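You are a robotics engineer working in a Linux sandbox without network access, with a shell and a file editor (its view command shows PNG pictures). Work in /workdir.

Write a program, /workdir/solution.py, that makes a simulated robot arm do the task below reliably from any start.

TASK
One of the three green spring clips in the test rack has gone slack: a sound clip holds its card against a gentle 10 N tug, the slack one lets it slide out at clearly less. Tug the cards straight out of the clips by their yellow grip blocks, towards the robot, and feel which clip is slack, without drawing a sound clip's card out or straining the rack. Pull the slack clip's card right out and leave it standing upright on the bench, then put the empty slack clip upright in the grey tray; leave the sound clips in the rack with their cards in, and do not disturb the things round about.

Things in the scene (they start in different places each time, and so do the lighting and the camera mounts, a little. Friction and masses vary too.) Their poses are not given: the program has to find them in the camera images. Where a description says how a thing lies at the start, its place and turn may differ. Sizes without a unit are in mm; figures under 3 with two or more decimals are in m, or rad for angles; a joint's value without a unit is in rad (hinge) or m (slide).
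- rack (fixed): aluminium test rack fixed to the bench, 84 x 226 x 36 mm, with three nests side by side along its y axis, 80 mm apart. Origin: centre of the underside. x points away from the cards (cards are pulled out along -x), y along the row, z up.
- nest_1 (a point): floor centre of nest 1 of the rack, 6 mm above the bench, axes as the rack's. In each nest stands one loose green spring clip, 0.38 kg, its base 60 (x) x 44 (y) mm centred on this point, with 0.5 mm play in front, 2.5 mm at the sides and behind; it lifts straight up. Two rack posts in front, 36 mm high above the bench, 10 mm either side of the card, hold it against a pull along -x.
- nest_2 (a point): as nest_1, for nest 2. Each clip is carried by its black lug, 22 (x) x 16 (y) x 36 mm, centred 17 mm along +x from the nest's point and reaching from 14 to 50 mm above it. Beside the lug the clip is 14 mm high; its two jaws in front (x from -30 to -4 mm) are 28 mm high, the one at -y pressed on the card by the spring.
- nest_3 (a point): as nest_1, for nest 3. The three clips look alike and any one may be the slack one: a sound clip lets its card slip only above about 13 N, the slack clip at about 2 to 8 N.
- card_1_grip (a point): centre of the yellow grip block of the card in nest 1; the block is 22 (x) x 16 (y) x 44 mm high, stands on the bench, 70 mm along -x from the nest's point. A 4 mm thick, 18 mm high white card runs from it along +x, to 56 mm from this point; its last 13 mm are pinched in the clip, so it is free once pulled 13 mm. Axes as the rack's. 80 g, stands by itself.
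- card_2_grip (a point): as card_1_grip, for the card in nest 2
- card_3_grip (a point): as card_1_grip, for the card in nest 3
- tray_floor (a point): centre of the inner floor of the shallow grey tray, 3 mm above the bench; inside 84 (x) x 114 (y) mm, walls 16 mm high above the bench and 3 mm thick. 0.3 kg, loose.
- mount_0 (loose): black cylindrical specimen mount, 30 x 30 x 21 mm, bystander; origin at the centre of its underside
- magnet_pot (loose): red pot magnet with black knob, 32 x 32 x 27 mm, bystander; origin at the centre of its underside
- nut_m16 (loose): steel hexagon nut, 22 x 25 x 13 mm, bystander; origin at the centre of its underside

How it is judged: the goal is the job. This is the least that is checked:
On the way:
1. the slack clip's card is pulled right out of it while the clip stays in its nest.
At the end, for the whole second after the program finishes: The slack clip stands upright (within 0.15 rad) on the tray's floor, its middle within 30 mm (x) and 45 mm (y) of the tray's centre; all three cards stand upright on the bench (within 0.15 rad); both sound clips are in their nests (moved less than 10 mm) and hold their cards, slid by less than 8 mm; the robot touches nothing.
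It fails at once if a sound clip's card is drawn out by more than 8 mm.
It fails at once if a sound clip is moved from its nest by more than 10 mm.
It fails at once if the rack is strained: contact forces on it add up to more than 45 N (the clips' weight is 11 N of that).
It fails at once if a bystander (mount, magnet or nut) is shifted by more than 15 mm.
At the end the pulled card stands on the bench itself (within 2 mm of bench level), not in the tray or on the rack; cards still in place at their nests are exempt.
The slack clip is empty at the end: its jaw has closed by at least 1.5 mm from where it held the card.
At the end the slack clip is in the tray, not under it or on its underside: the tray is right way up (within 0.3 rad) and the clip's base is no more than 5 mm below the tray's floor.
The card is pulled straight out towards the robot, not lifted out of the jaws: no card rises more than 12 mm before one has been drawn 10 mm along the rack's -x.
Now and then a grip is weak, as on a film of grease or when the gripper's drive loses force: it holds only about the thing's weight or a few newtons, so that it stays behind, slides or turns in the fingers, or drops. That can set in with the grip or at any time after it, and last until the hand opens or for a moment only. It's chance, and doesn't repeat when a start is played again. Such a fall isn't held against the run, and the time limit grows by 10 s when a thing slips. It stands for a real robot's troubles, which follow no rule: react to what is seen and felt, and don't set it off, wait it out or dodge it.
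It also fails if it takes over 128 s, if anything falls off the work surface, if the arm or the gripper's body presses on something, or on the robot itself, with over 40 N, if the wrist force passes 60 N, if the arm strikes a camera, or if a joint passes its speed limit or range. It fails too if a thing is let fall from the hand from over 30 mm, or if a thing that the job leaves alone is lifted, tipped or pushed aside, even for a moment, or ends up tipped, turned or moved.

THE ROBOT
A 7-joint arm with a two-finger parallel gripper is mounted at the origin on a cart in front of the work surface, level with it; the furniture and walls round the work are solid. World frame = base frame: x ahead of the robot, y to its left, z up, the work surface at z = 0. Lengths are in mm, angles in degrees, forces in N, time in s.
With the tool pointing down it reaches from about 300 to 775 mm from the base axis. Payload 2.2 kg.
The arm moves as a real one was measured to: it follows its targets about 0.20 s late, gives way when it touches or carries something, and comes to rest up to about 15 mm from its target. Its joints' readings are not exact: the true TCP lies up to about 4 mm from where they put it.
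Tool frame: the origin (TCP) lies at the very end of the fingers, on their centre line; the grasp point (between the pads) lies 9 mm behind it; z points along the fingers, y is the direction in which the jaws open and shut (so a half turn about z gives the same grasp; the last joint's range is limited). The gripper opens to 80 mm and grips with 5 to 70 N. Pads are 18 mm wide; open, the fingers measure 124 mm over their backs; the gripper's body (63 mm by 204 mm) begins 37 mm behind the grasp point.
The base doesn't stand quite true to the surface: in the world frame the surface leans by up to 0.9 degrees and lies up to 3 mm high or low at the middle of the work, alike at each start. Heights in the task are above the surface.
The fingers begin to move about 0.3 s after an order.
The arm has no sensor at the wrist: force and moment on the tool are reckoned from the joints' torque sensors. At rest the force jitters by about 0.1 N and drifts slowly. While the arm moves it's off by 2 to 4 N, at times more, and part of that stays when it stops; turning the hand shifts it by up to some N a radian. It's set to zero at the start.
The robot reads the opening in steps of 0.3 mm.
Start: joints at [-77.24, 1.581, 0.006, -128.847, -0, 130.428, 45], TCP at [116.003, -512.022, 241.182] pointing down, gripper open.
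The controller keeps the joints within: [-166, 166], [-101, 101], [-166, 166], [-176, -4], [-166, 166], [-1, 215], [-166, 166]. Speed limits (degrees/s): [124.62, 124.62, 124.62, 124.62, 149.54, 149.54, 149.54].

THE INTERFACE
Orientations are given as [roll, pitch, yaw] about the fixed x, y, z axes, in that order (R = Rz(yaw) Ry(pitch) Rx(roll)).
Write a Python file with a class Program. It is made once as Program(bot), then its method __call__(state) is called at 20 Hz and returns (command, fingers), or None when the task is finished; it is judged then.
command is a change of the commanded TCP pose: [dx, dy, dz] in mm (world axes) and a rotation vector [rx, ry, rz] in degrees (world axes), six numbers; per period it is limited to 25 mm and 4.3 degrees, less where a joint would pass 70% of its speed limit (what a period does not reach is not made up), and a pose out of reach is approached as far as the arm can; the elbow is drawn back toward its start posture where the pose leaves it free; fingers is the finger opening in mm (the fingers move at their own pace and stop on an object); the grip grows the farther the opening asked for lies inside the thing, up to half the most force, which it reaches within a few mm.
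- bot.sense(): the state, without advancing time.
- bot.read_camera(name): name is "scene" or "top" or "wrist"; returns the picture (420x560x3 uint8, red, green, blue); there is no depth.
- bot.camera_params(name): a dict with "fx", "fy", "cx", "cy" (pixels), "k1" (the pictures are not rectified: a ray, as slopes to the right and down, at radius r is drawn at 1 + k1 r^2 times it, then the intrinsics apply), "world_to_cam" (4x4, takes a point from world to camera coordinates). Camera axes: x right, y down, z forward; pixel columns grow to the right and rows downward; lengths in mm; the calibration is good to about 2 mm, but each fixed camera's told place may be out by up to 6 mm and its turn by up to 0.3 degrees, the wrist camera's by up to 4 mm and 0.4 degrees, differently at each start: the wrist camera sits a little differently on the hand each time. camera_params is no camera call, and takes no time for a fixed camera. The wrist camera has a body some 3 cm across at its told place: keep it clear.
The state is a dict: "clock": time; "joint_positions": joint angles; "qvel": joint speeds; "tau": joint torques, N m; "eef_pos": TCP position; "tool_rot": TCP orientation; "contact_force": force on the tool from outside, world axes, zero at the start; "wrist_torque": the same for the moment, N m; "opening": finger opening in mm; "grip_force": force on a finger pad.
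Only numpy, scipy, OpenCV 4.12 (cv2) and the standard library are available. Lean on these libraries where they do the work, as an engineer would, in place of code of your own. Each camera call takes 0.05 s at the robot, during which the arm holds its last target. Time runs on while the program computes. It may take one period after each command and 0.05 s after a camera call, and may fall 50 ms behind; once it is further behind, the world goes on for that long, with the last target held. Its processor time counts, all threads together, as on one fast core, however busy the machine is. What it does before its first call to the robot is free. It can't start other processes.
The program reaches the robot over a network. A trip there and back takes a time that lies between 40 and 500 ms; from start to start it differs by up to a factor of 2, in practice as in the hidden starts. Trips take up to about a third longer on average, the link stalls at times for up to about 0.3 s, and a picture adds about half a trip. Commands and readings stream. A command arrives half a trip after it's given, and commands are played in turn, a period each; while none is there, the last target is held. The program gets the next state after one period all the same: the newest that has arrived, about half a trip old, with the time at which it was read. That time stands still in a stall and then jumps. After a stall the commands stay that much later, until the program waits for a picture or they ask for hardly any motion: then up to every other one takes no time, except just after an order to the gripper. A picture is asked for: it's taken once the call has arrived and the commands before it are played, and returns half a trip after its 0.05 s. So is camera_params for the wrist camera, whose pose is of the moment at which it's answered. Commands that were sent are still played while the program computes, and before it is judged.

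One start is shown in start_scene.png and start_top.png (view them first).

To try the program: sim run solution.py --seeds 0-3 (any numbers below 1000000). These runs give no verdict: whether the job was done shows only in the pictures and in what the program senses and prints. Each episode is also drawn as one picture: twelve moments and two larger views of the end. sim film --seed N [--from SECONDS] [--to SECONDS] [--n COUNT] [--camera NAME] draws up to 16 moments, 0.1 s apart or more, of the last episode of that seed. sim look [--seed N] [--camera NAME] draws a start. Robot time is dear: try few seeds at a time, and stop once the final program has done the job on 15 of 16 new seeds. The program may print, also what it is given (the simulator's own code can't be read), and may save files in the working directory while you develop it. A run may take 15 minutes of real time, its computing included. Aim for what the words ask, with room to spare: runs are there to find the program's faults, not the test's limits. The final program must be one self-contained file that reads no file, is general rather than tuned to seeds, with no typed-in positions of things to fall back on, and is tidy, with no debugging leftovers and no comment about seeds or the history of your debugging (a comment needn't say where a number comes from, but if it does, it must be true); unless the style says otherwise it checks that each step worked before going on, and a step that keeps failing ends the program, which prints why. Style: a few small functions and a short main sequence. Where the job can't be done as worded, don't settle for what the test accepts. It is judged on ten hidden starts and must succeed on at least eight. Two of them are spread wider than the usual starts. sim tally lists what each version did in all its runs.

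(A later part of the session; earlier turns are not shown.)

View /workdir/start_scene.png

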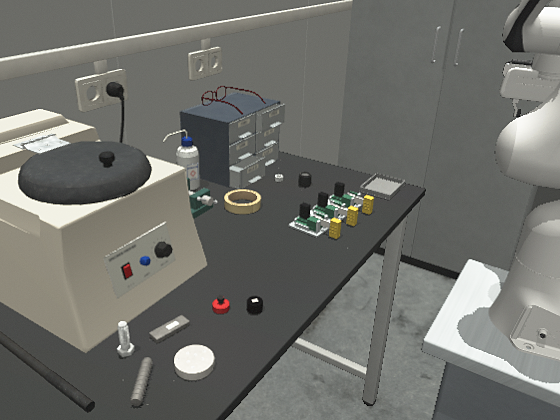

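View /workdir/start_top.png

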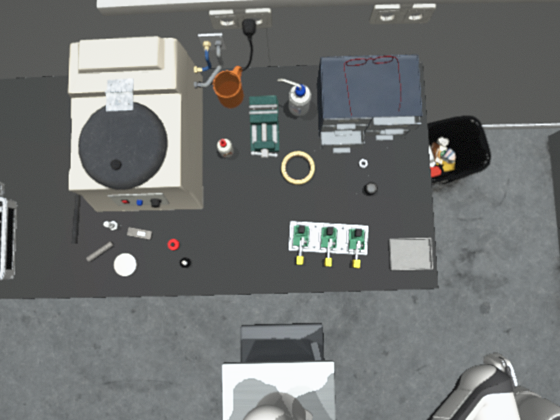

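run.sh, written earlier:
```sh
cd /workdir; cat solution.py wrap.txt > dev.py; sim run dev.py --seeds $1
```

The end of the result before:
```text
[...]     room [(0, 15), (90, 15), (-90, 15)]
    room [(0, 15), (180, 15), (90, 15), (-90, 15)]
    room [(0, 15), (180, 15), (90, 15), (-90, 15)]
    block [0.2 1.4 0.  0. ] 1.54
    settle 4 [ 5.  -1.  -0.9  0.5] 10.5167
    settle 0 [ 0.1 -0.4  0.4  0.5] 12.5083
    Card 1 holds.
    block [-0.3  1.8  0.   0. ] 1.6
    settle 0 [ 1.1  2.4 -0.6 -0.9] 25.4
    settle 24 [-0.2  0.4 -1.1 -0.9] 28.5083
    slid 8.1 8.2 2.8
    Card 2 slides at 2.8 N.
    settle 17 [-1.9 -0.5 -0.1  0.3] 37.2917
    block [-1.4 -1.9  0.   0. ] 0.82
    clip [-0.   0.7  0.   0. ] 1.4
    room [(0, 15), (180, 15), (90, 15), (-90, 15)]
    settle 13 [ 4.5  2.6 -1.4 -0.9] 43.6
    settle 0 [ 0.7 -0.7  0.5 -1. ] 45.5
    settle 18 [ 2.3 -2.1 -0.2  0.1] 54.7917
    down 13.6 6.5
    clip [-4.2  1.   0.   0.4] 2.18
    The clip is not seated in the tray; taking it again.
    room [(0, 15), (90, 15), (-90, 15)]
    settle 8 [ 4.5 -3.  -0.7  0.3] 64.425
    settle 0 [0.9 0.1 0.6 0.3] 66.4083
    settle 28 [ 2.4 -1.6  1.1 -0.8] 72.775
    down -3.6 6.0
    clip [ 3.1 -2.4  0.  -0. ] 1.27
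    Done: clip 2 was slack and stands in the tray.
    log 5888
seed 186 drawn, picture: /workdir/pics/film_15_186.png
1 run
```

```bash
cd /workdir; sed -i -E '/print\("(row|block|clip|cal|settle|slid|down|room)",/d' solution.py; cat solution.py; awk 'length>108' solution.py
```

```text
"""Find the slack spring clip by tugging the cards, pull its card, put the clip in the tray.

Units: mm, degrees, N, s. The hand always points down, so a pose is [x, y, z, yaw]; a thing's
pose is that of the middle of its underside. Steps that take time are generators which yield
one (command, fingers) per control period.
"""
import itertools

import cv2
import numpy as np
from scipy.optimize import least_squares
from scipy.spatial.distance import cdist
from scipy.spatial.transform import Rotation

DT = 0.05
TRIES = 4

# The things.
PITCH = 80                        # from nest to nest
PINCHED = 13                      # length of card in the jaws
CARD_TO_CLIP = (70, 0, 6)         # from a card's grip block to its clip
LUG_X = 17
TRAY_SIZE, TRAY_FLOOR = (90, 120), 3
BLOCK = [((-11, 11), (-8, 8), (0, 44))]
CLIP = [((-30, 30), (-22, 22), (0, 9)), ((-30, -4), (-22, 22), (0, 28))]
YELLOW = ((18, 110, 60), (36, 255, 255))
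GREEN = ((55, 70, 25), (90, 255, 255))

# The hand.
OPEN, SHUT = 44, 4
PAD_CORNER = (9, 8.9, -18.4)      # a pad's outer corner on the camera's side; y from the pad's face
WRIST_RANGE = (-140, 200)         # reachable yaw, counted from the bearing from the base
STICTION = np.array([1.8, 1.5, 0, 0])   # lead of the target that the arm needs before it moves
BODY = [(x, y) for x in (-32, 32) for y in range(-102, 103, 17)]
CAMERA_BODY = [(x, y) for x in (55, 85) for y in (-3, -33)]
ROOM = 15                         # wanted between the hand and a bulky neighbour
FORCE_STOP = 30

# The job. Heights are those of the finger tips over the thing's underside.
LOOK_Z, CLEAR_Z = 160, 74
HOVER, LIFT = 55, 72              # above a grip: before taking it; carrying the clip
BLOCK_Z = (19, 35)                # jaws across the rack's y; across its x, above the card
LUG_Z = (30, 34)                  # likewise; above the clip's jaws
TUGS = (10, 12)                   # the second only if every card holds at the first
CLEARLY_SLACK = 7.5               # a card that slides at less needs no comparing
SLIDE = 3                         # travel of the hand that ends a tug
PULL_FORCE, PULL_MIN, PULL_MAX = 15, 20, 36


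class Failed(Exception):
    """A step that cannot be completed."""


# ---------------------------------------------------------------- geometry

def axes(yaw):
    return Rotation.from_euler("z", yaw, degrees=True).as_matrix()


def offset(pose, x=0, y=0, z=0, yaw=0):
    """The pose shifted along its own axes, then turned."""
    return pose + np.r_[axes(pose[3]) @ (x, y, z), yaw]


def local(delta, yaw):
    """A world vector or a difference of poses in axes turned by yaw."""
    return np.r_[delta[:3] @ axes(yaw), delta[3:]]


def wrist_allows(pose):
    return WRIST_RANGE[0] < pose[3] - np.degrees(np.arctan2(pose[1], pose[0])) < WRIST_RANGE[1]


def choose_turn(pose, bulky):
    """The quarter turn of the hand at this pose that keeps body and camera off the neighbours."""
    def room(turn):
        hand = offset(pose, yaw=turn)
        outline = np.array(BODY + CAMERA_BODY) @ axes(hand[3])[:2, :2].T + hand[:2]
        return cdist(outline, bulky[:, :2]).min(initial=ROOM)

    return max((t for t in (0, 180, 90, -90) if wrist_allows(offset(pose, yaw=t))), key=room)


def on_block(card, turn):
    return offset(card, z=BLOCK_Z[turn % 180 != 0], yaw=turn)


def on_lug(clip, turn):
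    return offset(clip, LUG_X, 0, LUG_Z[turn % 180 != 0], turn)


def project(cam, points):
    matrix = np.asarray(cam["world_to_cam"])
    p = points @ matrix[:3, :3].T + matrix[:3, 3]
    slope = p[..., :2] / p[..., 2:]
    slope = slope * (1 + cam["k1"] * (slope ** 2).sum(-1, keepdims=True))
    return slope * (cam["fx"], cam["fy"]) + (cam["cx"], cam["cy"])


def tool_matrix(state):
    matrix = np.eye(4)
    matrix[:3, :3] = Rotation.from_euler("xyz", state["tool_rot"], degrees=True).as_matrix()
    matrix[:3, 3] = state["eef_pos"]
    return matrix


# ---------------------------------------------------------------- vision

def blobs(image, colour, least):
    """Pixel coordinates (column, row) of each patch of the colour with at least that many."""
    mask = cv2.inRange(cv2.cvtColor(image, cv2.COLOR_RGB2HSV), *colour)
    count, labels, stats, _ = cv2.connectedComponentsWithStats(mask)
    return [np.argwhere(labels == i)[:, ::-1] for i in range(1, count)
            if stats[i, cv2.CC_STAT_AREA] >= least]


def plan_view(view, z, step):
    """The picture redrawn on the level z of the work area, and each pixel's world point."""
    image, cam = view
    x, y = np.meshgrid(np.arange(250, 820, step), np.arange(-620, 620, step), indexing="ij")
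    points = np.stack([x, y, np.full(x.shape, z)], -1).astype(float)
    return cv2.remap(image, project(cam, points).astype(np.float32), None, cv2.INTER_LINEAR), points


def find_row(view):
    """Rough pose of the middle grip block: three yellow patches in a row at the nests' pitch."""
    image, points = plan_view(view, 38, 2)
    spots = [points[b[:, 1], b[:, 0]].mean(0) for b in blobs(image, YELLOW, 25) if len(b) < 350]
    rows = [(abs(np.linalg.norm(c - a) - 2 * PITCH) + np.linalg.norm((a + c) / 2 - b), a, b, c)
            for a, b, c in itertools.combinations(sorted(spots, key=lambda p: p[1]), 3)]
    error, a, b, c = min(rows, key=lambda row: row[0], default=[np.inf] * 4)
    if error > 20:
        raise Failed("the three grip blocks are not to be seen")
    return np.r_[(a + b + c)[:2] / 3, 0, np.degrees(np.arctan2(a[0] - c[0], c[1] - a[1]))]


def find_tray(view):
    """Pose of the tray's floor: the best match to a light rectangle of its size on dark."""
    step, half = 2.5, 33
    image, points = plan_view(view, 10, step)
    grey = cv2.cvtColor(image, cv2.COLOR_RGB2GRAY).astype(np.float32)
    grid = np.moveaxis(np.mgrid[-half:half + 1, -half:half + 1], 0, -1) * step
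    matches = []
    for yaw in range(-90, 90, 5):
        outside = (np.abs(grid @ axes(yaw)[:2, :2]) - np.divide(TRAY_SIZE, 2)).max(-1)
        template = np.clip(0.5 - outside / step, 0, 1).astype(np.float32)
        _, score, _, (col, row) = cv2.minMaxLoc(cv2.matchTemplate(grey, template, cv2.TM_CCOEFF_NORMED))
        matches.append((score, *points[row + half, col + half, :2], yaw))
    score, x, y, yaw = max(matches)
    if score < 0.65:
        raise Failed("the tray is not to be seen")
    return np.array([x, y, TRAY_FLOOR, yaw])


def map_bench(view, row, tray):
    """World points that are not bare bench, and those of them that belong to bulky neighbours."""
    image, points = plan_view(view, 0, 2)
    light = image.max(-1)

    def within(pose, half):
        return (np.abs((points - pose[:3]) @ axes(pose[3]))[..., :2] < half).all(-1)

    rack = offset(row, x=50)
    taken = light > 1.25 * np.median(light[within(rack, (100, 200))])
    taken &= ~within(rack, (68, 125))
    taken = cv2.morphologyEx(taken.astype(np.uint8), cv2.MORPH_OPEN, np.ones((3, 3)))
    others = taken * ~within(tray, np.divide(TRAY_SIZE, 2) + 12)
    _, labels = cv2.connectedComponents(cv2.morphologyEx(others, cv2.MORPH_OPEN, np.ones((21, 21))))
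    bench_or_floor = np.isin(labels, np.r_[0, labels[0]])    # the floor reaches the map's near side
    return points[taken > 0], points[~bench_or_floor]


def draw(cam, boxes, pose):
    """Pixels of the corners of the boxes at the pose."""
    corners = np.array([corner for box in boxes for corner in itertools.product(*box)])
    return project(cam, corners @ axes(pose[3]).T + pose[:3])


def outline_misfit(cam, blob, boxes, pose):
    """Pixels by which the boxes at the pose overhang the patch, in twelve directions."""
    angles = np.radians(np.arange(0, 360, 30))
    directions = np.stack([np.cos(angles), np.sin(angles)])
    return (draw(cam, boxes, pose) @ directions).max(0) - (blob @ directions).max(0) - 0.5


def nearest_blob(cam, patches, pose):
    if not patches:
        raise Failed("the wrist camera does not see what it is looking for")
    middle = project(cam, offset(pose, z=20)[:3])
    return min(patches, key=lambda blob: np.linalg.norm(blob.mean(0) - middle))


def fit(misfit, guess, free):
    """The pose with the least misfit, changing only the entries `free` of the guess."""
    basis = np.eye(4)[free]
    result = least_squares(lambda v: misfit(guess + v @ basis), np.zeros(len(free)), loss="soft_l1")
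    return guess + result.x @ basis, np.percentile(np.abs(result.fun), 70)


def fit_row(view, guess):
    """Pose of the middle grip block from the outlines of all three."""
    image, cam = view
    patches = blobs(image, YELLOW, 200)
    seen = {y: nearest_blob(cam, patches, offset(guess, y=y)) for y in (-PITCH, 0, PITCH)}
    pose, error = fit(lambda p: np.concatenate([outline_misfit(cam, blob, BLOCK, offset(p, y=y))
                                                for y, blob in seen.items()]), guess, [0, 1, 2, 3])
    if error > 3:
        raise Failed("the grip blocks do not stand in a row")
    return pose


def fit_block(view, guess):
    image, cam = view
    blob = nearest_blob(cam, blobs(image, YELLOW, 200), guess)
    pose, error = fit(lambda p: outline_misfit(cam, blob, BLOCK, p), guess, [0, 1])
    if error > 6:
        raise Failed("a card is not standing upright")
    return pose


def block_front(view, card):
    """Shift of the gripped block along its x, from its edge on the clip's side."""
    image, cam = view
    blob = nearest_blob(cam, blobs(image, YELLOW, 200), card)
    towards = project(cam, offset(card, x=1)[:3]) - project(cam, card[:3])
    return least_squares(lambda x: (draw(cam, BLOCK, offset(card, x[0])) @ towards).max()
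                         - (blob @ towards).max(), [0.0]).x[0]


def fit_clip(view, guess, others):
    """Pose of the clip nearest to the guess, passing over those at the poses `others`."""
    image, cam = view
    patches = [blob for blob in blobs(image, GREEN, 800) if all(
        np.linalg.norm(blob.mean(0) - draw(cam, CLIP, other).mean(0)) > 35 for other in others)]
    blob = nearest_blob(cam, patches, guess)
    pose, error = min((fit(lambda p: outline_misfit(cam, blob, CLIP, p), offset(guess, yaw=yaw), [0, 1, 3])
                       for yaw in (0, -45, 45)), key=lambda result: result[1])
    if error > 6:
        raise Failed("the slack clip is not standing upright")
    return pose


def pad_corner(grey, near, side):
    """Outermost pixel of a black pad on its grey finger; side is -1 for left, 1 for right."""
    col, row = np.maximum(near.astype(int) - (35, 25), 0)
    window = grey[row:row + 50, col:col + 70]
    dark, light = np.percentile(window, (3, 85))
    count, labels = cv2.connectedComponents((window < 0.55 * dark + 0.45 * light).astype(np.uint8),
                                            connectivity=4)
    pad = 1 + np.bincount(labels[:, 0 if side > 0 else -1], minlength=count)[1:].argmax()
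    pixels = np.argwhere(labels == pad)[:, ::-1]
    reach = side * pixels[:, 0]
    return pixels[reach >= reach.max() - 1].mean(0) + (col, row)


def calibrate_wrist(bot):
    """The wrist camera relative to the tool, shifted to agree with where it sees the pads."""
    grey = cv2.cvtColor(bot.read_camera("wrist"), cv2.COLOR_RGB2GRAY)
    cam, state = dict(bot.camera_params("wrist")), bot.sense()
    cam["world_to_cam"] = cam["world_to_cam"] @ tool_matrix(state)
    x, y, z = PAD_CORNER
    corners = np.array([(x, side * (y + state["opening"] / 2), z) for side in (-1, 1)])
    seen = [pad_corner(grey, near, side) for near, side in zip(project(cam, corners), (-1, 1))]
    shift = least_squares(lambda v: (project(cam, corners + v) - seen).ravel(), np.zeros(3)).x
    if np.abs(shift).max() < 7:
        cam["world_to_cam"][:3, 3] += cam["world_to_cam"][:3, :3] @ shift
    return cam


# ---------------------------------------------------------------- the arm

class Arm:
    """Motion and sensing; keeps the commanded pose, which the interface does not report."""

    def __init__(self, bot):
        self.bot = bot
        self.camera = calibrate_wrist(bot)
        self.state = bot.sense()
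        self.target = np.r_[self.state["eef_pos"], self.state["tool_rot"][2]]
        self.fingers = OPEN
        self.tare = np.zeros(3)
        self.turning_spot = None

    @property
    def pose(self):
        yaw = self.target[3] + (self.state["tool_rot"][2] - self.target[3] + 180) % 360 - 180
        return np.r_[self.state["eef_pos"], yaw]

    @property
    def force(self):
        return self.state["contact_force"] - self.tare

    @property
    def holding(self):
        return 12 < self.state["opening"] < 26

    def step(self, delta):
        if np.linalg.norm(self.force) > FORCE_STOP:
            raise Failed("the hand has run into something")
        self.target = self.target + delta
        return np.r_[delta[:3], 0, 0, delta[3]], self.fingers

    def nudge(self, delta, yaw):
        """One period's step given in axes turned by yaw."""
        return self.step(local(delta, -yaw))

    def wait(self, seconds):
        for _ in range(round(seconds / DT)):
            yield self.step(np.zeros(4))

    def rest(self):
        yield from self.wait(0.45)
        for _ in range(30):
            if np.abs(self.state["qvel"]).max() < 1:
                return
            yield from self.wait(DT)

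    def shift(self, delta, speed=220):
        seconds = max(np.linalg.norm(delta[:3]) / speed, abs(delta[3]) / 45, 0.4) + 0.25
        phase = np.linspace(0, 1, round(seconds / DT) + 1)
        for share in np.diff(phase ** 2 * (3 - 2 * phase)):
            yield self.step(share * delta)

    def move(self, goal, speed=220):
        yield from self.shift(goal - self.target, speed)

    def travel(self, goal, speed=220):
        """Move to the goal, making a large turn of the hand at the turning spot."""
        if self.turning_spot is not None and abs(goal[3] - self.target[3]) > 50:
            spot = np.r_[self.turning_spot, max(self.target[2], goal[2])]
            yield from self.move(np.r_[spot, self.target[3]], speed)
            for _ in range(TRIES):
                yield from self.move(np.r_[spot, goal[3]])
                yield from self.rest()
                if abs(self.pose[3] - goal[3]) < 3:
                    break
                self.target[3] = self.pose[3]     # the controller drops what is too fast for a joint
        yield from self.move(goal, speed)

    def settle(self, goal, tolerance):
        """Trim the target until the hand is at the goal; the tolerance is in the goal's axes."""
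        yield from self.rest()
        lead = local(self.target - self.pose, goal[3])
        heading = np.clip(lead / STICTION.max(), -1, 1)
        for _ in range(80):
            error = local(goal - self.pose, goal[3])
            wanted = np.sign(error) * (np.abs(error) > tolerance)
            if not wanted.any() or np.linalg.norm((self.target - self.pose)[:3]) > 25:
                break
            kick = STICTION * (wanted - heading) * np.abs(wanted)
            heading = np.where(wanted, wanted, heading)
            yield self.nudge(kick + np.clip(1.2 * error + wanted, -12, 12) * np.abs(wanted) * DT, goal[3])
        if (np.abs(error) > np.add(tolerance, 3)).any():
            raise Failed("the hand cannot get to where it is needed")

    def set_fingers(self, opening):
        """Order the opening and wait until the fingers have moved and stopped."""
        start, self.fingers = self.state["opening"], opening
        yield from self.wait(0.6)
        for _ in range(40):
            before = self.state
            yield from self.wait(0.1)
            now = self.state
            moved = abs(now["opening"] - start) > 3 or abs(now["opening"] - opening) < 3
            if moved and now["clock"] > before["clock"] and abs(now["opening"] - before["opening"]) < 0.5:
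                return
        raise Failed("the fingers do not move as ordered")

    def view(self):
        """A wrist picture with its camera; the arm has to be at rest."""
        image = self.bot.read_camera("wrist")
        self.state = self.bot.sense()
        world_to_cam = self.camera["world_to_cam"] @ np.linalg.inv(tool_matrix(self.state))
        return image, dict(self.camera, world_to_cam=world_to_cam)

    def look_from(self, pose):
        yield from self.travel(pose)
        yield from self.rest()
        return self.view()

    def grip(self, goal):
        """From HOVER above the goal, go down, zero the force reading and close.

        Joint friction shifts the hand as it starts downwards, so it is lined up part of the way down.
        """
        yield from self.move(offset(goal, z=35), 50)
        yield from self.settle(offset(goal, z=35), (5, 3, 6, 3))
        yield from self.rest()
        yield from self.shift(np.r_[(goal - self.pose)[:3], 0], 50)
        yield from self.settle(goal, (2.5, 0.8, 2, 1.5))
        yield from self.wait(0.2)
        self.tare = np.array(self.state["contact_force"])
        yield from self.set_fingers(SHUT)

    def release(self, z):
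        """Open, then go straight up to at least the height z."""
        yield from self.set_fingers(OPEN)
        yield from self.shift(np.array([0, 0, max(z - self.pose[2], 0), 0]), 90)


# ---------------------------------------------------------------- the cards

def grip_card(arm, card, turn):
    """Grip the block found near `card` and return its pose."""
    card = fit_block((yield from arm.look_from(offset(on_block(card, turn), z=HOVER))), card)
    yield from arm.grip(on_block(card, turn))
    return card


def tug(arm, card, limit, distance):
    """Pull until the hand has gone the distance and return the force, or infinity at the limit."""
    start, pulls = arm.pose, []
    for _ in range(240):
        force = local(arm.force, card[3])
        pulls = pulls[-4:] + [force[0]]
        if local(start - arm.pose, card[3])[0] > distance:
            return np.median(pulls)
        if min(pulls) > limit:
            return np.inf
        speed = np.clip(1.3 * (limit + 1 - force[0]), 0, 8)
        give = force[1:] - np.clip(force[1:], -1, 1)    # yield to side and vertical loads
        yield arm.nudge(np.r_[-speed, give, 0] * DT, card[3])
    raise Failed("a tug neither builds up force nor moves the card")


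def try_card(arm, card, turn, limit):
    """Force at which the card slides, or infinity if it holds. Leaves the hand gripping it."""
    for _ in range(TRIES):
        card = yield from grip_card(arm, card, turn)
        if arm.holding:
            front, start, unloaded = block_front(arm.view(), card), arm.pose, arm.target
            force = yield from tug(arm, card, limit, SLIDE)
            if np.isinf(force):
                yield from arm.move(unloaded)
                return force
            yield from arm.rest()
            slid = front - block_front(arm.view(), card)
            if slid > 0.7 * max(local(start - arm.pose, card[3])[0], SLIDE):
                return force
        print("The grip on the card did not hold; gripping again.")
        yield from arm.release(card[2] + CLEAR_Z)
    raise Failed("the fingers keep slipping off a card")


def find_slack(arm, cards, turns):
    """Index of the slack clip, and whether the hand is still gripping its card."""
    for limit in TUGS:
        forces = []
        for index, (card, turn) in enumerate(zip(cards, turns)):
            force = yield from try_card(arm, card, turn, limit)
            print(f"Card {index + 1}", "holds." if np.isinf(force) else f"slides at {force:.1f} N.")
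            last = index == len(cards) - 1 or limit == TUGS[-1]
            if force < CLEARLY_SLACK or (last and force < min(forces, default=np.inf)):
                return index, True
            forces.append(force)
            yield from arm.release(card[2] + CLEAR_Z)
        if np.isfinite(min(forces)):
            return int(np.argmin(forces)), False
    raise Failed("all three clips hold their cards")


def pull_length(card, taken):
    """As long a pull as the bare bench in front of the card allows."""
    points = (taken - card[:3]) @ axes(card[3])
    ahead = -points[(np.abs(points[:, 1]) < 8) & (points[:, 0] < 0), 0]
    return np.clip(ahead.min(initial=np.inf) - 14, PULL_MIN, PULL_MAX)


def pull_out(arm, home, turn, length, gripping):
    """Draw the card `length` from its place, leave it standing, and return a view of the nest."""
    card = home
    for _ in range(TRIES):
        if not gripping:
            card = yield from grip_card(arm, card, turn)
        goal = np.r_[offset(home, x=-length)[:2], arm.pose[2], home[3] + turn]
        drawn = local(home - arm.pose, home[3])[0]
        if np.isinf((yield from tug(arm, card, PULL_FORCE, PINCHED + 3 - drawn))):
            raise Failed("the card that seemed loose does not slide any further")
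        yield from arm.move(np.r_[offset(home, x=-length - 3)[:2], arm.target[2:]], 30)
        yield from arm.settle(goal, (2, 2.5, 1.5, 3))
        yield from arm.release(home[2] + CLEAR_Z)
        view = yield from arm.look_from(offset(home, z=LOOK_Z, yaw=turn))
        card = fit_block(view, offset(home, x=-length))
        if local(home - card, home[3])[0] > max(length - 8, PINCHED + 4):
            return view
        print("The card stayed behind; gripping again.")
        gripping = False
    raise Failed("the slack clip's card does not come out")


# ---------------------------------------------------------------- the clip

def pick_clip(arm, lug):
    """Grip the lug and lift; true if the clip has come along."""
    yield from arm.travel(offset(lug, z=HOVER))
    yield from arm.grip(lug)
    if arm.holding:
        yield from arm.shift(np.array([0, 0, LIFT, 0]), 70)
        yield from arm.rest()
    return arm.holding


def carry(arm, goal):
    """Travel level to above the goal, but stop if the clip is lost; true if it is still held."""
    for command in arm.travel(np.r_[goal[:2], arm.target[2], goal[3]], 180):
        yield command
        if not arm.holding:
            break
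    return arm.holding


def set_down(arm, goal):
    """Lower the clip until it is felt to stand. Returns how far above the goal that was."""
    yield from arm.move(offset(goal, z=42), 70)
    yield from arm.settle(offset(goal, z=36), (2.5, 2.5, 8, 3))
    yield from arm.rest()
    hanging = arm.force[2]
    for _ in range(120):
        height = arm.pose[2] - goal[2]
        if arm.force[2] - hanging > 6 or height < -10 or not arm.holding:
            break
        yield arm.step(np.array([0, 0, -DT * (20 if height > 16 else 10), 0]))
    return height


def put_in_tray(arm, clip, sound, tray, bulky):
    """Take the clip from wherever it stands to the tray until it is felt and seen to be seated."""
    for _ in range(TRIES):
        turn = choose_turn(offset(clip, LUG_X), bulky)
        lug = on_lug(clip, turn)
        goals = [on_lug(offset(tray, yaw=yaw), turn) for yaw in range(-270, 271, 90)]
        goal = min(filter(wrist_allows, goals), key=lambda pose: abs(pose[3] - lug[3]))
        height = np.inf
        if (yield from pick_clip(arm, lug)):
            if (yield from carry(arm, goal)):
                height = yield from set_down(arm, goal)
            clip = offset(np.r_[arm.pose[:2], tray[2], arm.pose[3] - turn], -LUG_X)
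        yield from arm.release(clip[2] + LOOK_Z)
        clip = fit_clip((yield from arm.look_from(offset(clip, z=LOOK_Z, yaw=turn))), clip, sound)
        x, y = np.abs(local(clip - tray, tray[3])[:2])
        if x < 20 and y < 35 and height < 8:
            return
        print("The clip is not seated in the tray; taking it again.")
    raise Failed("the slack clip does not get into the tray")


# ---------------------------------------------------------------- the job

def survey(arm):
    """Find things from the top camera, then move them by what the wrist camera sees of the cards."""
    top = arm.bot.read_camera("top"), arm.bot.camera_params("top")
    rough, tray = find_row(top), find_tray(top)
    taken, bulky = map_bench(top, rough, tray)
    row = fit_row((yield from arm.look_from(offset(rough, y=15, z=LOOK_Z))), rough)
    shift = (row - rough)[:3]
    return row, tray + np.r_[shift, 0], taken + shift, bulky + shift


def job(arm):
    row, tray, taken, bulky = yield from survey(arm)
    arm.turning_spot = offset(row, x=-20, y=-20)[:2]
    cards = [offset(row, y=y) for y in (-PITCH, 0, PITCH)]
    clips = [offset(card, *CARD_TO_CLIP) for card in cards]
    turns = [choose_turn(card, bulky) for card in cards]

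    slack, gripping = yield from find_slack(arm, cards, turns)
    view = yield from pull_out(arm, cards[slack], turns[slack], pull_length(cards[slack], taken), gripping)
    sound = clips[:slack] + clips[slack + 1:]
    yield from put_in_tray(arm, fit_clip(view, clips[slack], sound), sound, tray, bulky)
    print(f"Done: clip {slack + 1} was slack and stands in the tray.")


class Program:
    def __init__(self, bot):
        self.arm = Arm(bot)
        self.steps = job(self.arm)

    def __call__(self, state):
        self.arm.state = state
        try:
            return next(self.steps, None)
        except Failed as reason:
            print("Stopped:", reason)
            return None
```

```bash
cd /workdir; sed -i 's/return 12 < self.state\["opening"\] < 26/return self.state["opening"] > 12/' solution.py; sim run solution.py --seeds 1000-1003; cat > ends.py <<'E'
import sys,glob,cv2,numpy as np,os
im=[]
for s in sys.argv[1:]:
    f=max(glob.glob(f'pics/film_*_{s}.png'),key=os.path.getmtime);a=cv2.imread(f)[675:]
    b=np.hstack([a[20:340,100:500],cv2.resize(a[170:340,770:1090],(602,320),interpolation=cv2.INTER_CUBIC)])
    im.append(cv2.putText((255*(b/255)**.75).astype('u1'),s,(5,25),0,.8,(0,0,255),2))
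cv2.imwrite('m.png',np.vstack([np.hstack(im[i:i+2]) for i in range(0,len(im),2)]))
E
python3 ends.py 1000 1001 1002 1003
```

View /workdir/m.png

```text
seed 1000: ran (70.21 s, 0.1 s of it while the program computed)
  peaks (forces smoothed over 0.04 s; joint_speed as a share of its limit): {'wrist_N': 11.54, 'joint_speed': 0.3}
  printed:
    Card 1 holds.
    Card 2 slides at 3.8 N.
    Done: clip 2 was slack and stands in the tray.
seed 1001: ran (50.13 s, 0.08 s of it while the program computed)
  peaks (forces smoothed over 0.04 s; joint_speed as a share of its limit): {'wrist_N': 5.17, 'joint_speed': 0.3}
  printed:
    Card 1 slides at 3.5 N.
    Done: clip 1 was slack and stands in the tray.
seed 1002: ran (102.0 s, 0.12 s of it while the program computed)
  peaks (forces smoothed over 0.04 s; joint_speed as a share of its limit): {'wrist_N': 11.26, 'joint_speed': 0.29}
  printed:
    Card 1 holds.
    The grip on the card did not hold; gripping again.
    Card 2 holds.
    The grip on the card did not hold; gripping again.
    Card 3 slides at 5.4 N.
    Done: clip 3 was slack and stands in the tray.
seed 1003: ran (45.89 s, 0.08 s of it while the program computed)
  peaks (forces smoothed over 0.04 s; joint_speed as a share of its limit): {'wrist_N': 6.1, 'joint_speed': 0.3}
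  printed:
    Card 1 slides at 3.5 N.
    Done: clip 1 was slack and stands in the tray.
seed 1000 drawn, picture: /workdir/pics/film_19_1000.png
seed 1001 drawn, picture: /workdir/pics/film_19_1001.png
seed 1002 drawn, picture: /workdir/pics/film_19_1002.png
seed 1003 drawn, picture: /workdir/pics/film_19_1003.png
4 run
```

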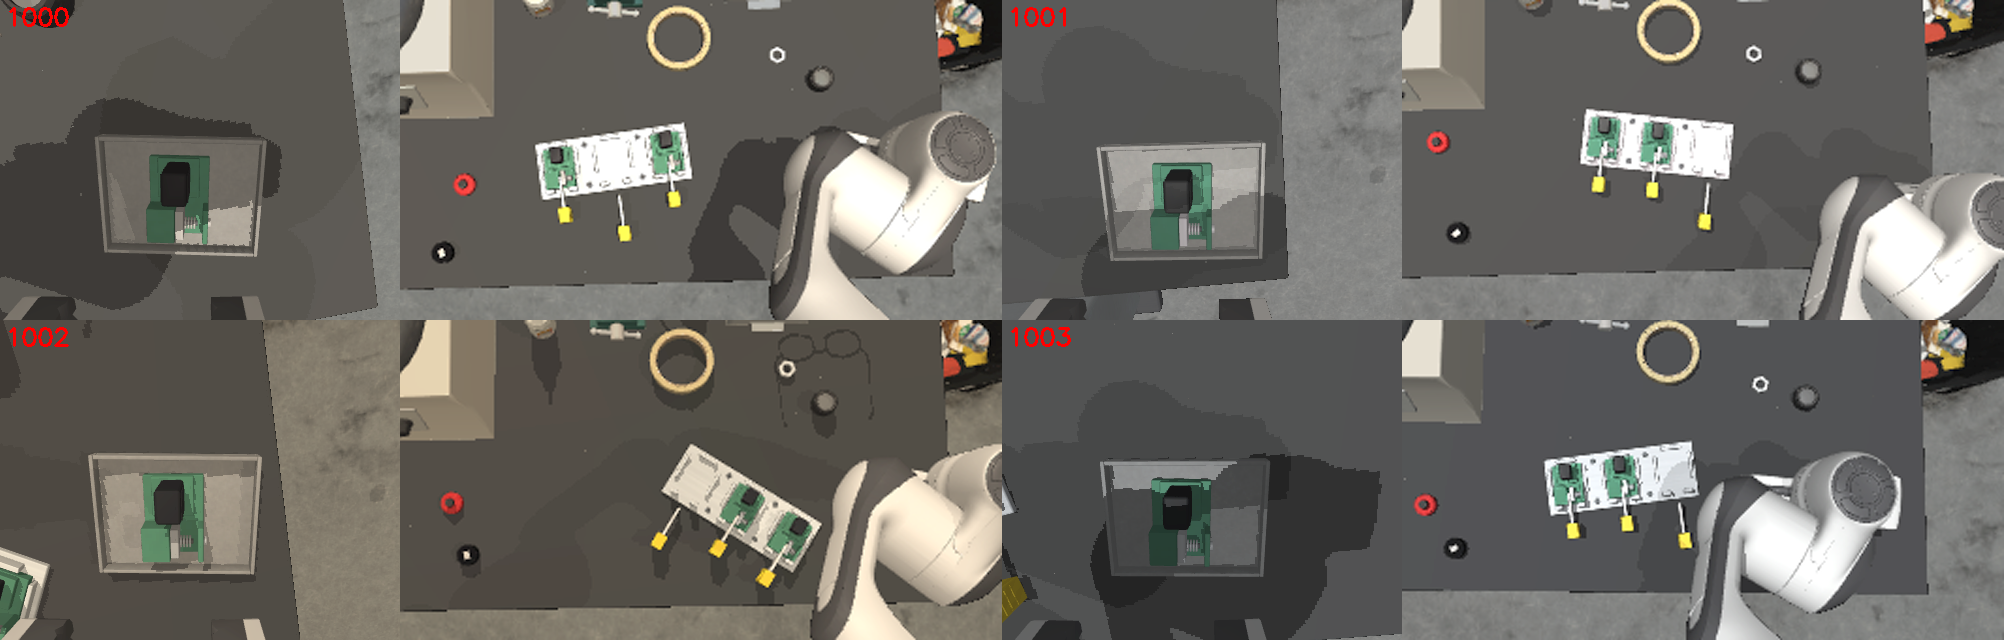

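```bash
cd /workdir; sim run solution.py --seeds 1002 | grep -v drawn; sim run solution.py --seeds 1004-1009 | grep -v drawn; python3 ends.py 1004 1005 1006 1007 1008 1009
```

View /workdir/m.png

```text
seed 1002: ran (74.98 s, 0.06 s of it while the program computed)
  peaks (forces smoothed over 0.04 s; joint_speed as a share of its limit): {'wrist_N': 10.02, 'joint_speed': 0.29}
  printed:
    Card 1 holds.
    Card 2 holds.
    Card 3 slides at 3.9 N.
    Done: clip 3 was slack and stands in the tray.
1 run
seed 1004: ran (48.61 s, 0.17 s of it while the program computed)
  peaks (forces smoothed over 0.04 s; joint_speed as a share of its limit): {'wrist_N': 5.28, 'joint_speed': 0.29}
  printed:
    Card 1 slides at 4.8 N.
    Done: clip 1 was slack and stands in the tray.
seed 1005: ran (61.18 s, 0.12 s of it while the program computed)
  peaks (forces smoothed over 0.04 s; joint_speed as a share of its limit): {'wrist_N': 10.24, 'joint_speed': 0.29}
  printed:
    Card 1 holds.
    Card 2 slides at 4.4 N.
    Done: clip 2 was slack and stands in the tray.
seed 1006: ran (47.44 s, 0.12 s of it while the program computed)
  peaks (forces smoothed over 0.04 s; joint_speed as a share of its limit): {'wrist_N': 7.12, 'joint_speed': 0.3}
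  printed:
    Card 1 slides at 2.3 N.
    Done: clip 1 was slack and stands in the tray.
seed 1007: ran (88.4 s, 0.12 s of it while the program computed)
  peaks (forces smoothed over 0.04 s; joint_speed as a share of its limit): {'wrist_N': 10.0, 'joint_speed': 0.41}
  printed:
    Card 1 holds.
    Card 2 holds.
    Card 3 slides at 4.8 N.
    Done: clip 3 was slack and stands in the tray.
seed 1008: ran (91.49 s, 0.07 s of it while the program computed)
  peaks (forces smoothed over 0.04 s; joint_speed as a share of its limit): {'wrist_N': 11.94, 'joint_speed': 0.31}
  printed:
    The grip on the card did not hold; gripping again.
    Card 1 holds.
    Card 2 holds.
    Card 3 slides at 3.6 N.
    Done: clip 3 was slack and stands in the tray.
seed 1009: ran (82.02 s, 0.12 s of it while the program computed)
  peaks (forces smoothed over 0.04 s; joint_speed as a share of its limit): {'wrist_N': 12.06, 'joint_speed': 0.29}
  printed:
    Card 1 holds.
    Card 2 holds.
    Card 3 slides at 4.3 N.
    Done: clip 3 was slack and stands in the tray.
6 run
```

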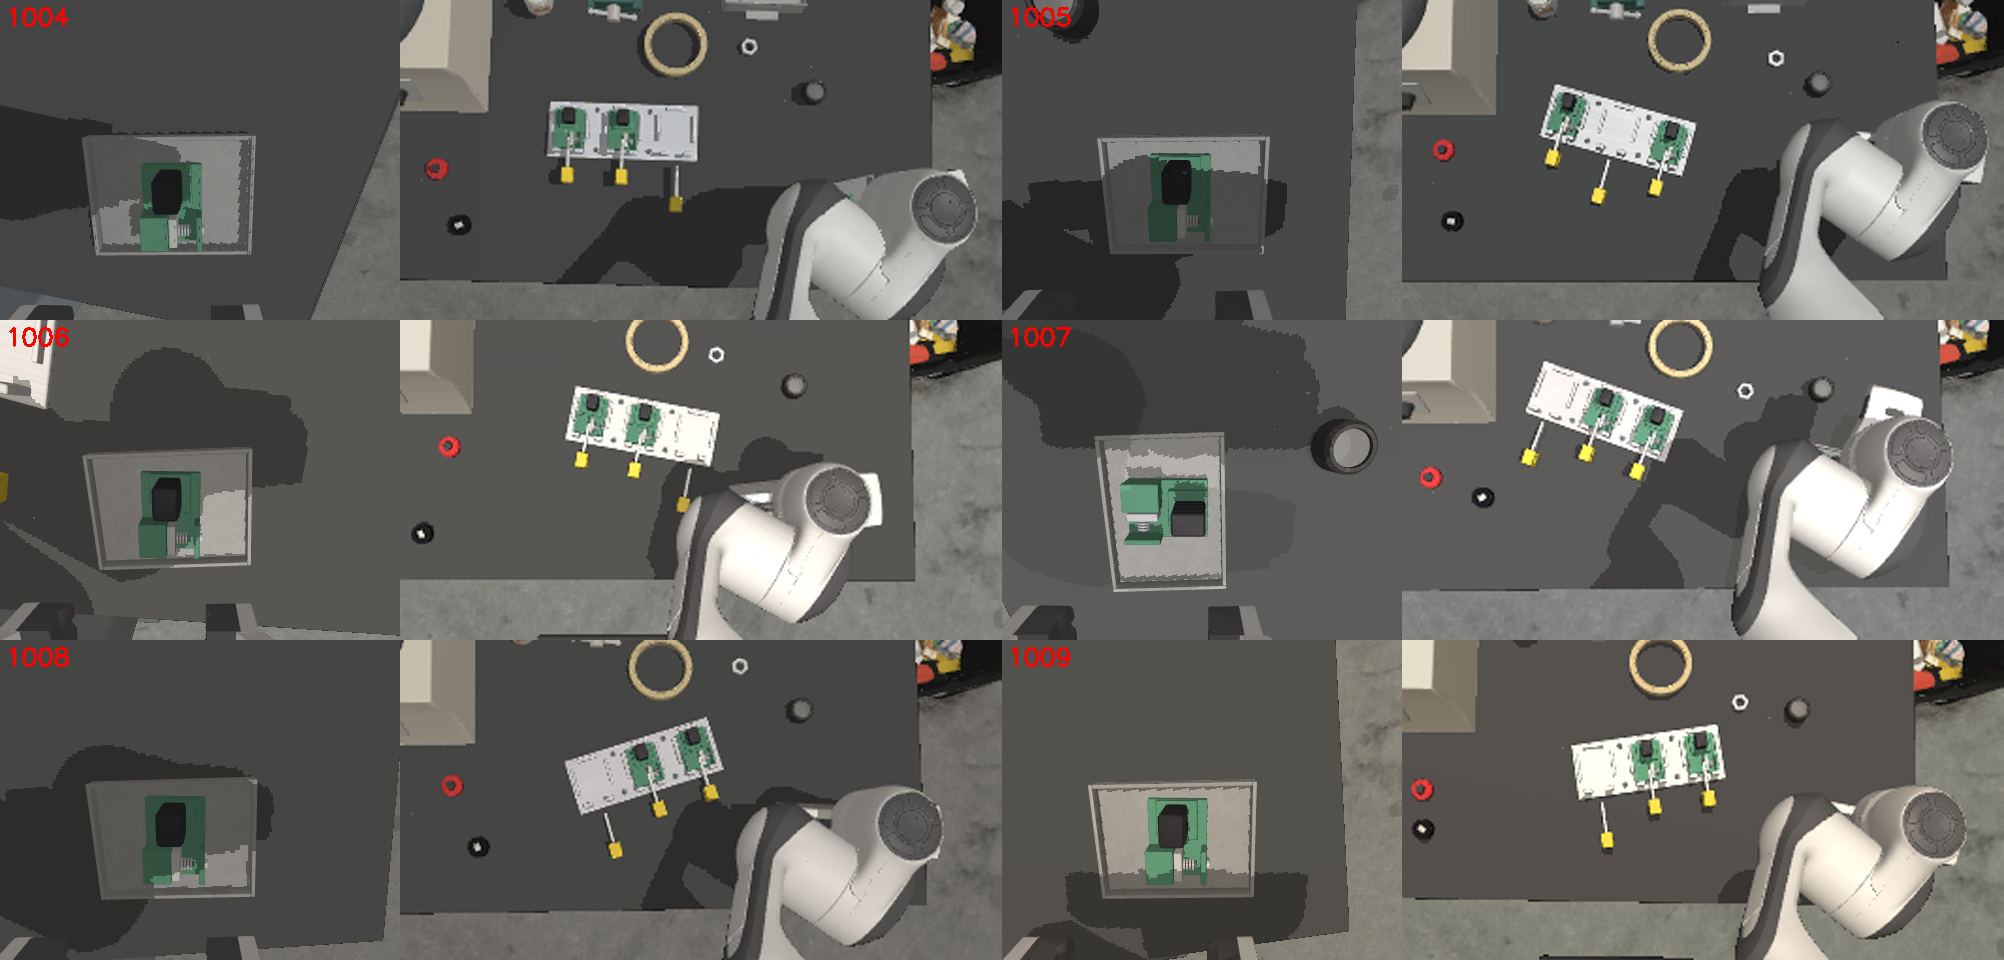

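```bash
cd /workdir; sim run solution.py --seeds 1010-1015 | grep -v drawn; python3 ends.py 1010 1011 1012 1013 1014 1015; sim tally
```

View /workdir/m.png

```text
seed 1010: ran (76.3 s, 0.07 s of it while the program computed)
  peaks (forces smoothed over 0.04 s; joint_speed as a share of its limit): {'wrist_N': 10.65, 'joint_speed': 0.33}
  printed:
    The grip on the card did not hold; gripping again.
    Card 1 holds.
    Card 2 slides at 4.1 N.
    Done: clip 2 was slack and stands in the tray.
seed 1011: ran (77.33 s, 0.1 s of it while the program computed)
  peaks (forces smoothed over 0.04 s; joint_speed as a share of its limit): {'wrist_N': 10.62, 'joint_speed': 0.3}
  printed:
    Card 1 holds.
    Card 2 holds.
    Card 3 slides at 3.9 N.
    Done: clip 3 was slack and stands in the tray.
seed 1012: ran (98.46 s, 0.15 s of it while the program computed)
  peaks (forces smoothed over 0.04 s; joint_speed as a share of its limit): {'wrist_N': 11.42, 'joint_speed': 0.29}
  printed:
    The grip on the card did not hold; gripping again.
    Card 1 holds.
    Card 2 holds.
    Card 3 slides at 4.7 N.
    The clip is not seated in the tray; taking it again.
    Done: clip 3 was slack and stands in the tray.
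seed 1013: ran (49.53 s, 0.12 s of it while the program computed)
  peaks (forces smoothed over 0.04 s; joint_speed as a share of its limit): {'wrist_N': 5.99, 'joint_speed': 0.27}
  printed:
    Card 1 slides at 2.5 N.
    Done: clip 1 was slack and stands in the tray.
seed 1014: ran (82.16 s, 0.08 s of it while the program computed)
  peaks (forces smoothed over 0.04 s; joint_speed as a share of its limit): {'wrist_N': 11.64, 'joint_speed': 0.32}
  printed:
    Card 1 holds.
    Card 2 holds.
    Card 3 slides at 3.8 N.
    Done: clip 3 was slack and stands in the tray.
seed 1015: ran (62.51 s, 0.1 s of it while the program computed)
  peaks (forces smoothed over 0.04 s; joint_speed as a share of its limit): {'wrist_N': 10.54, 'joint_speed': 0.29}
  printed:
    Card 1 holds.
    Card 2 slides at 3.8 N.
    Stopped: the wrist camera does not see what it is looking for
6 run
version 1, p0.py: 1 runs, on seeds 0; peak wrist force 0 N, highest fall 0 mm, largest shift of a thing to be left alone 0 mm
version 2, p1.py: 1 runs, on seeds 12; peak wrist force 2 N, highest fall 0 mm, largest shift of a thing to be left alone 0 mm
version 3, dev.py: 1 runs, on seeds 0; peak wrist force 11 N, highest fall 0 mm, largest shift of a thing to be left alone 0 mm
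version 4, dev.py: 4 runs, on seeds 12,141,143,174; peak wrist force 43 N, highest fall 0 mm, largest shift of a thing to be left alone 1 mm
version 5, p2.py: 1 runs, on seeds 141; peak wrist force 1 N, highest fall 0 mm, largest shift of a thing to be left alone 0 mm
version 6, dev.py: 3 runs, on seeds 141,160,166; peak wrist force 12 N, highest fall 0 mm, largest shift of a thing to be left alone 1 mm
version 7, dev.py: 3 runs, on seeds 141,186,194; peak wrist force 12 N, highest fall 0 mm, largest shift of a thing to be left alone 2 mm
version 8, p3.py: 1 runs, on seeds 186; peak wrist force 12 N, highest fall 1 mm, largest shift of a thing to be left alone 1 mm
version 9, solution.py as it stands: 17 runs, on seeds 1000-1015; peak wrist force 12 N, highest fall 0 mm, largest shift of a thing to be left alone 2 mm
```

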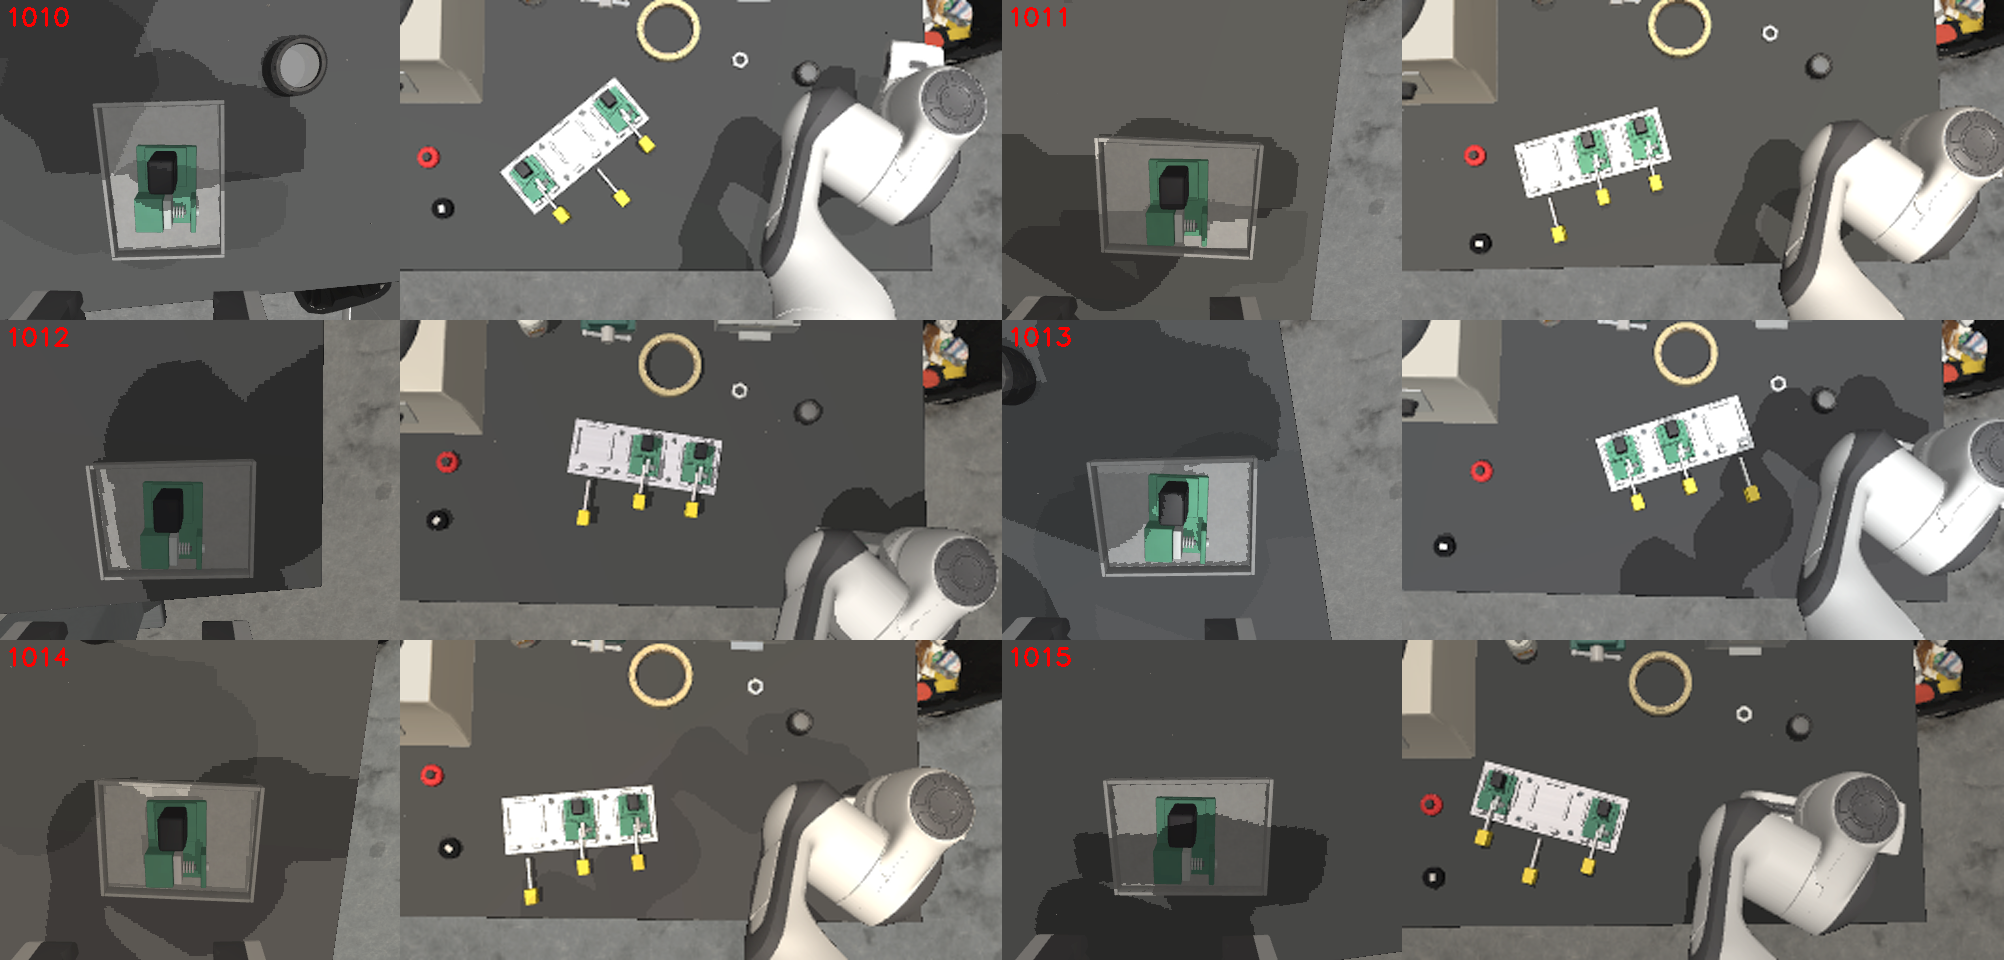

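```bash
cd /workdir; sh run.sh 1015 | tee out.txt; python3 - <<'E'
import pickle,re
from solution import *
n=re.search(r'log (\d+)',open('out.txt').read())[1]
l,p,cam=pickle.load(open(f'd/r_{n}.pkl','rb'))
im=p[-1][1];h=cv2.cvtColor(im,cv2.COLOR_RGB2HSV)
print([len(b) for b in blobs(im,GREEN,50)])
m=cv2.inRange(h,*GREEN)
cv2.imwrite('m.png',np.hstack([im[...,::-1],cv2.cvtColor(m,cv2.COLOR_GRAY2BGR),p[-2][1][...,::-1]]))
print(h[170:250:8,225:275:12].reshape(10,-1))
E
```

View /workdir/m.png

```text
seed 1015: ran (75.32 s, 0.08 s of it while the program computed)
  peaks (forces smoothed over 0.04 s; joint_speed as a share of its limit): {'wrist_N': 11.15, 'joint_speed': 0.29}
  printed:
    The grip on the card did not hold; gripping again.
    Card 1 holds.
    Card 2 slides at 3.5 N.
    Stopped: the wrist camera does not see what it is looking for
    log 6074
seed 1015 drawn, picture: /workdir/pics/film_33_1015.png
1 run
[770, 471, 683]
[[ 30   2 249  76  80 233  78  82 239  40   9  83  60   6  89]
 [ 15   2 249  77  86 232   0   3  95   0   0  95   0   0  90]
 [ 20   3 248  77  90 230  60   2 104  90   2 120  20  10  78]
 [ 20   3 248  77  90 229  30   6  86  68  12  86  24  17  74]
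 [ 20   5 148  75  75 126  38  14  75  66  16  81  71  48 101]
 [ 40   5 146  75  68 120  75  68 120  71  33 132  77  75 122]
 [ 30   4 140  75  73 123  76  73 125  47  10 184  75  78 121]
 [ 53   7 148  75  81 119  75  76 121  75   3 174  75   3 174]
 [ 24   9 147  78  73 119  75  77 120  70   4 177  76  69 119]
 [ 50   5 140  74  86 116  75  84 118   0   2 140  23   7 144]]
```

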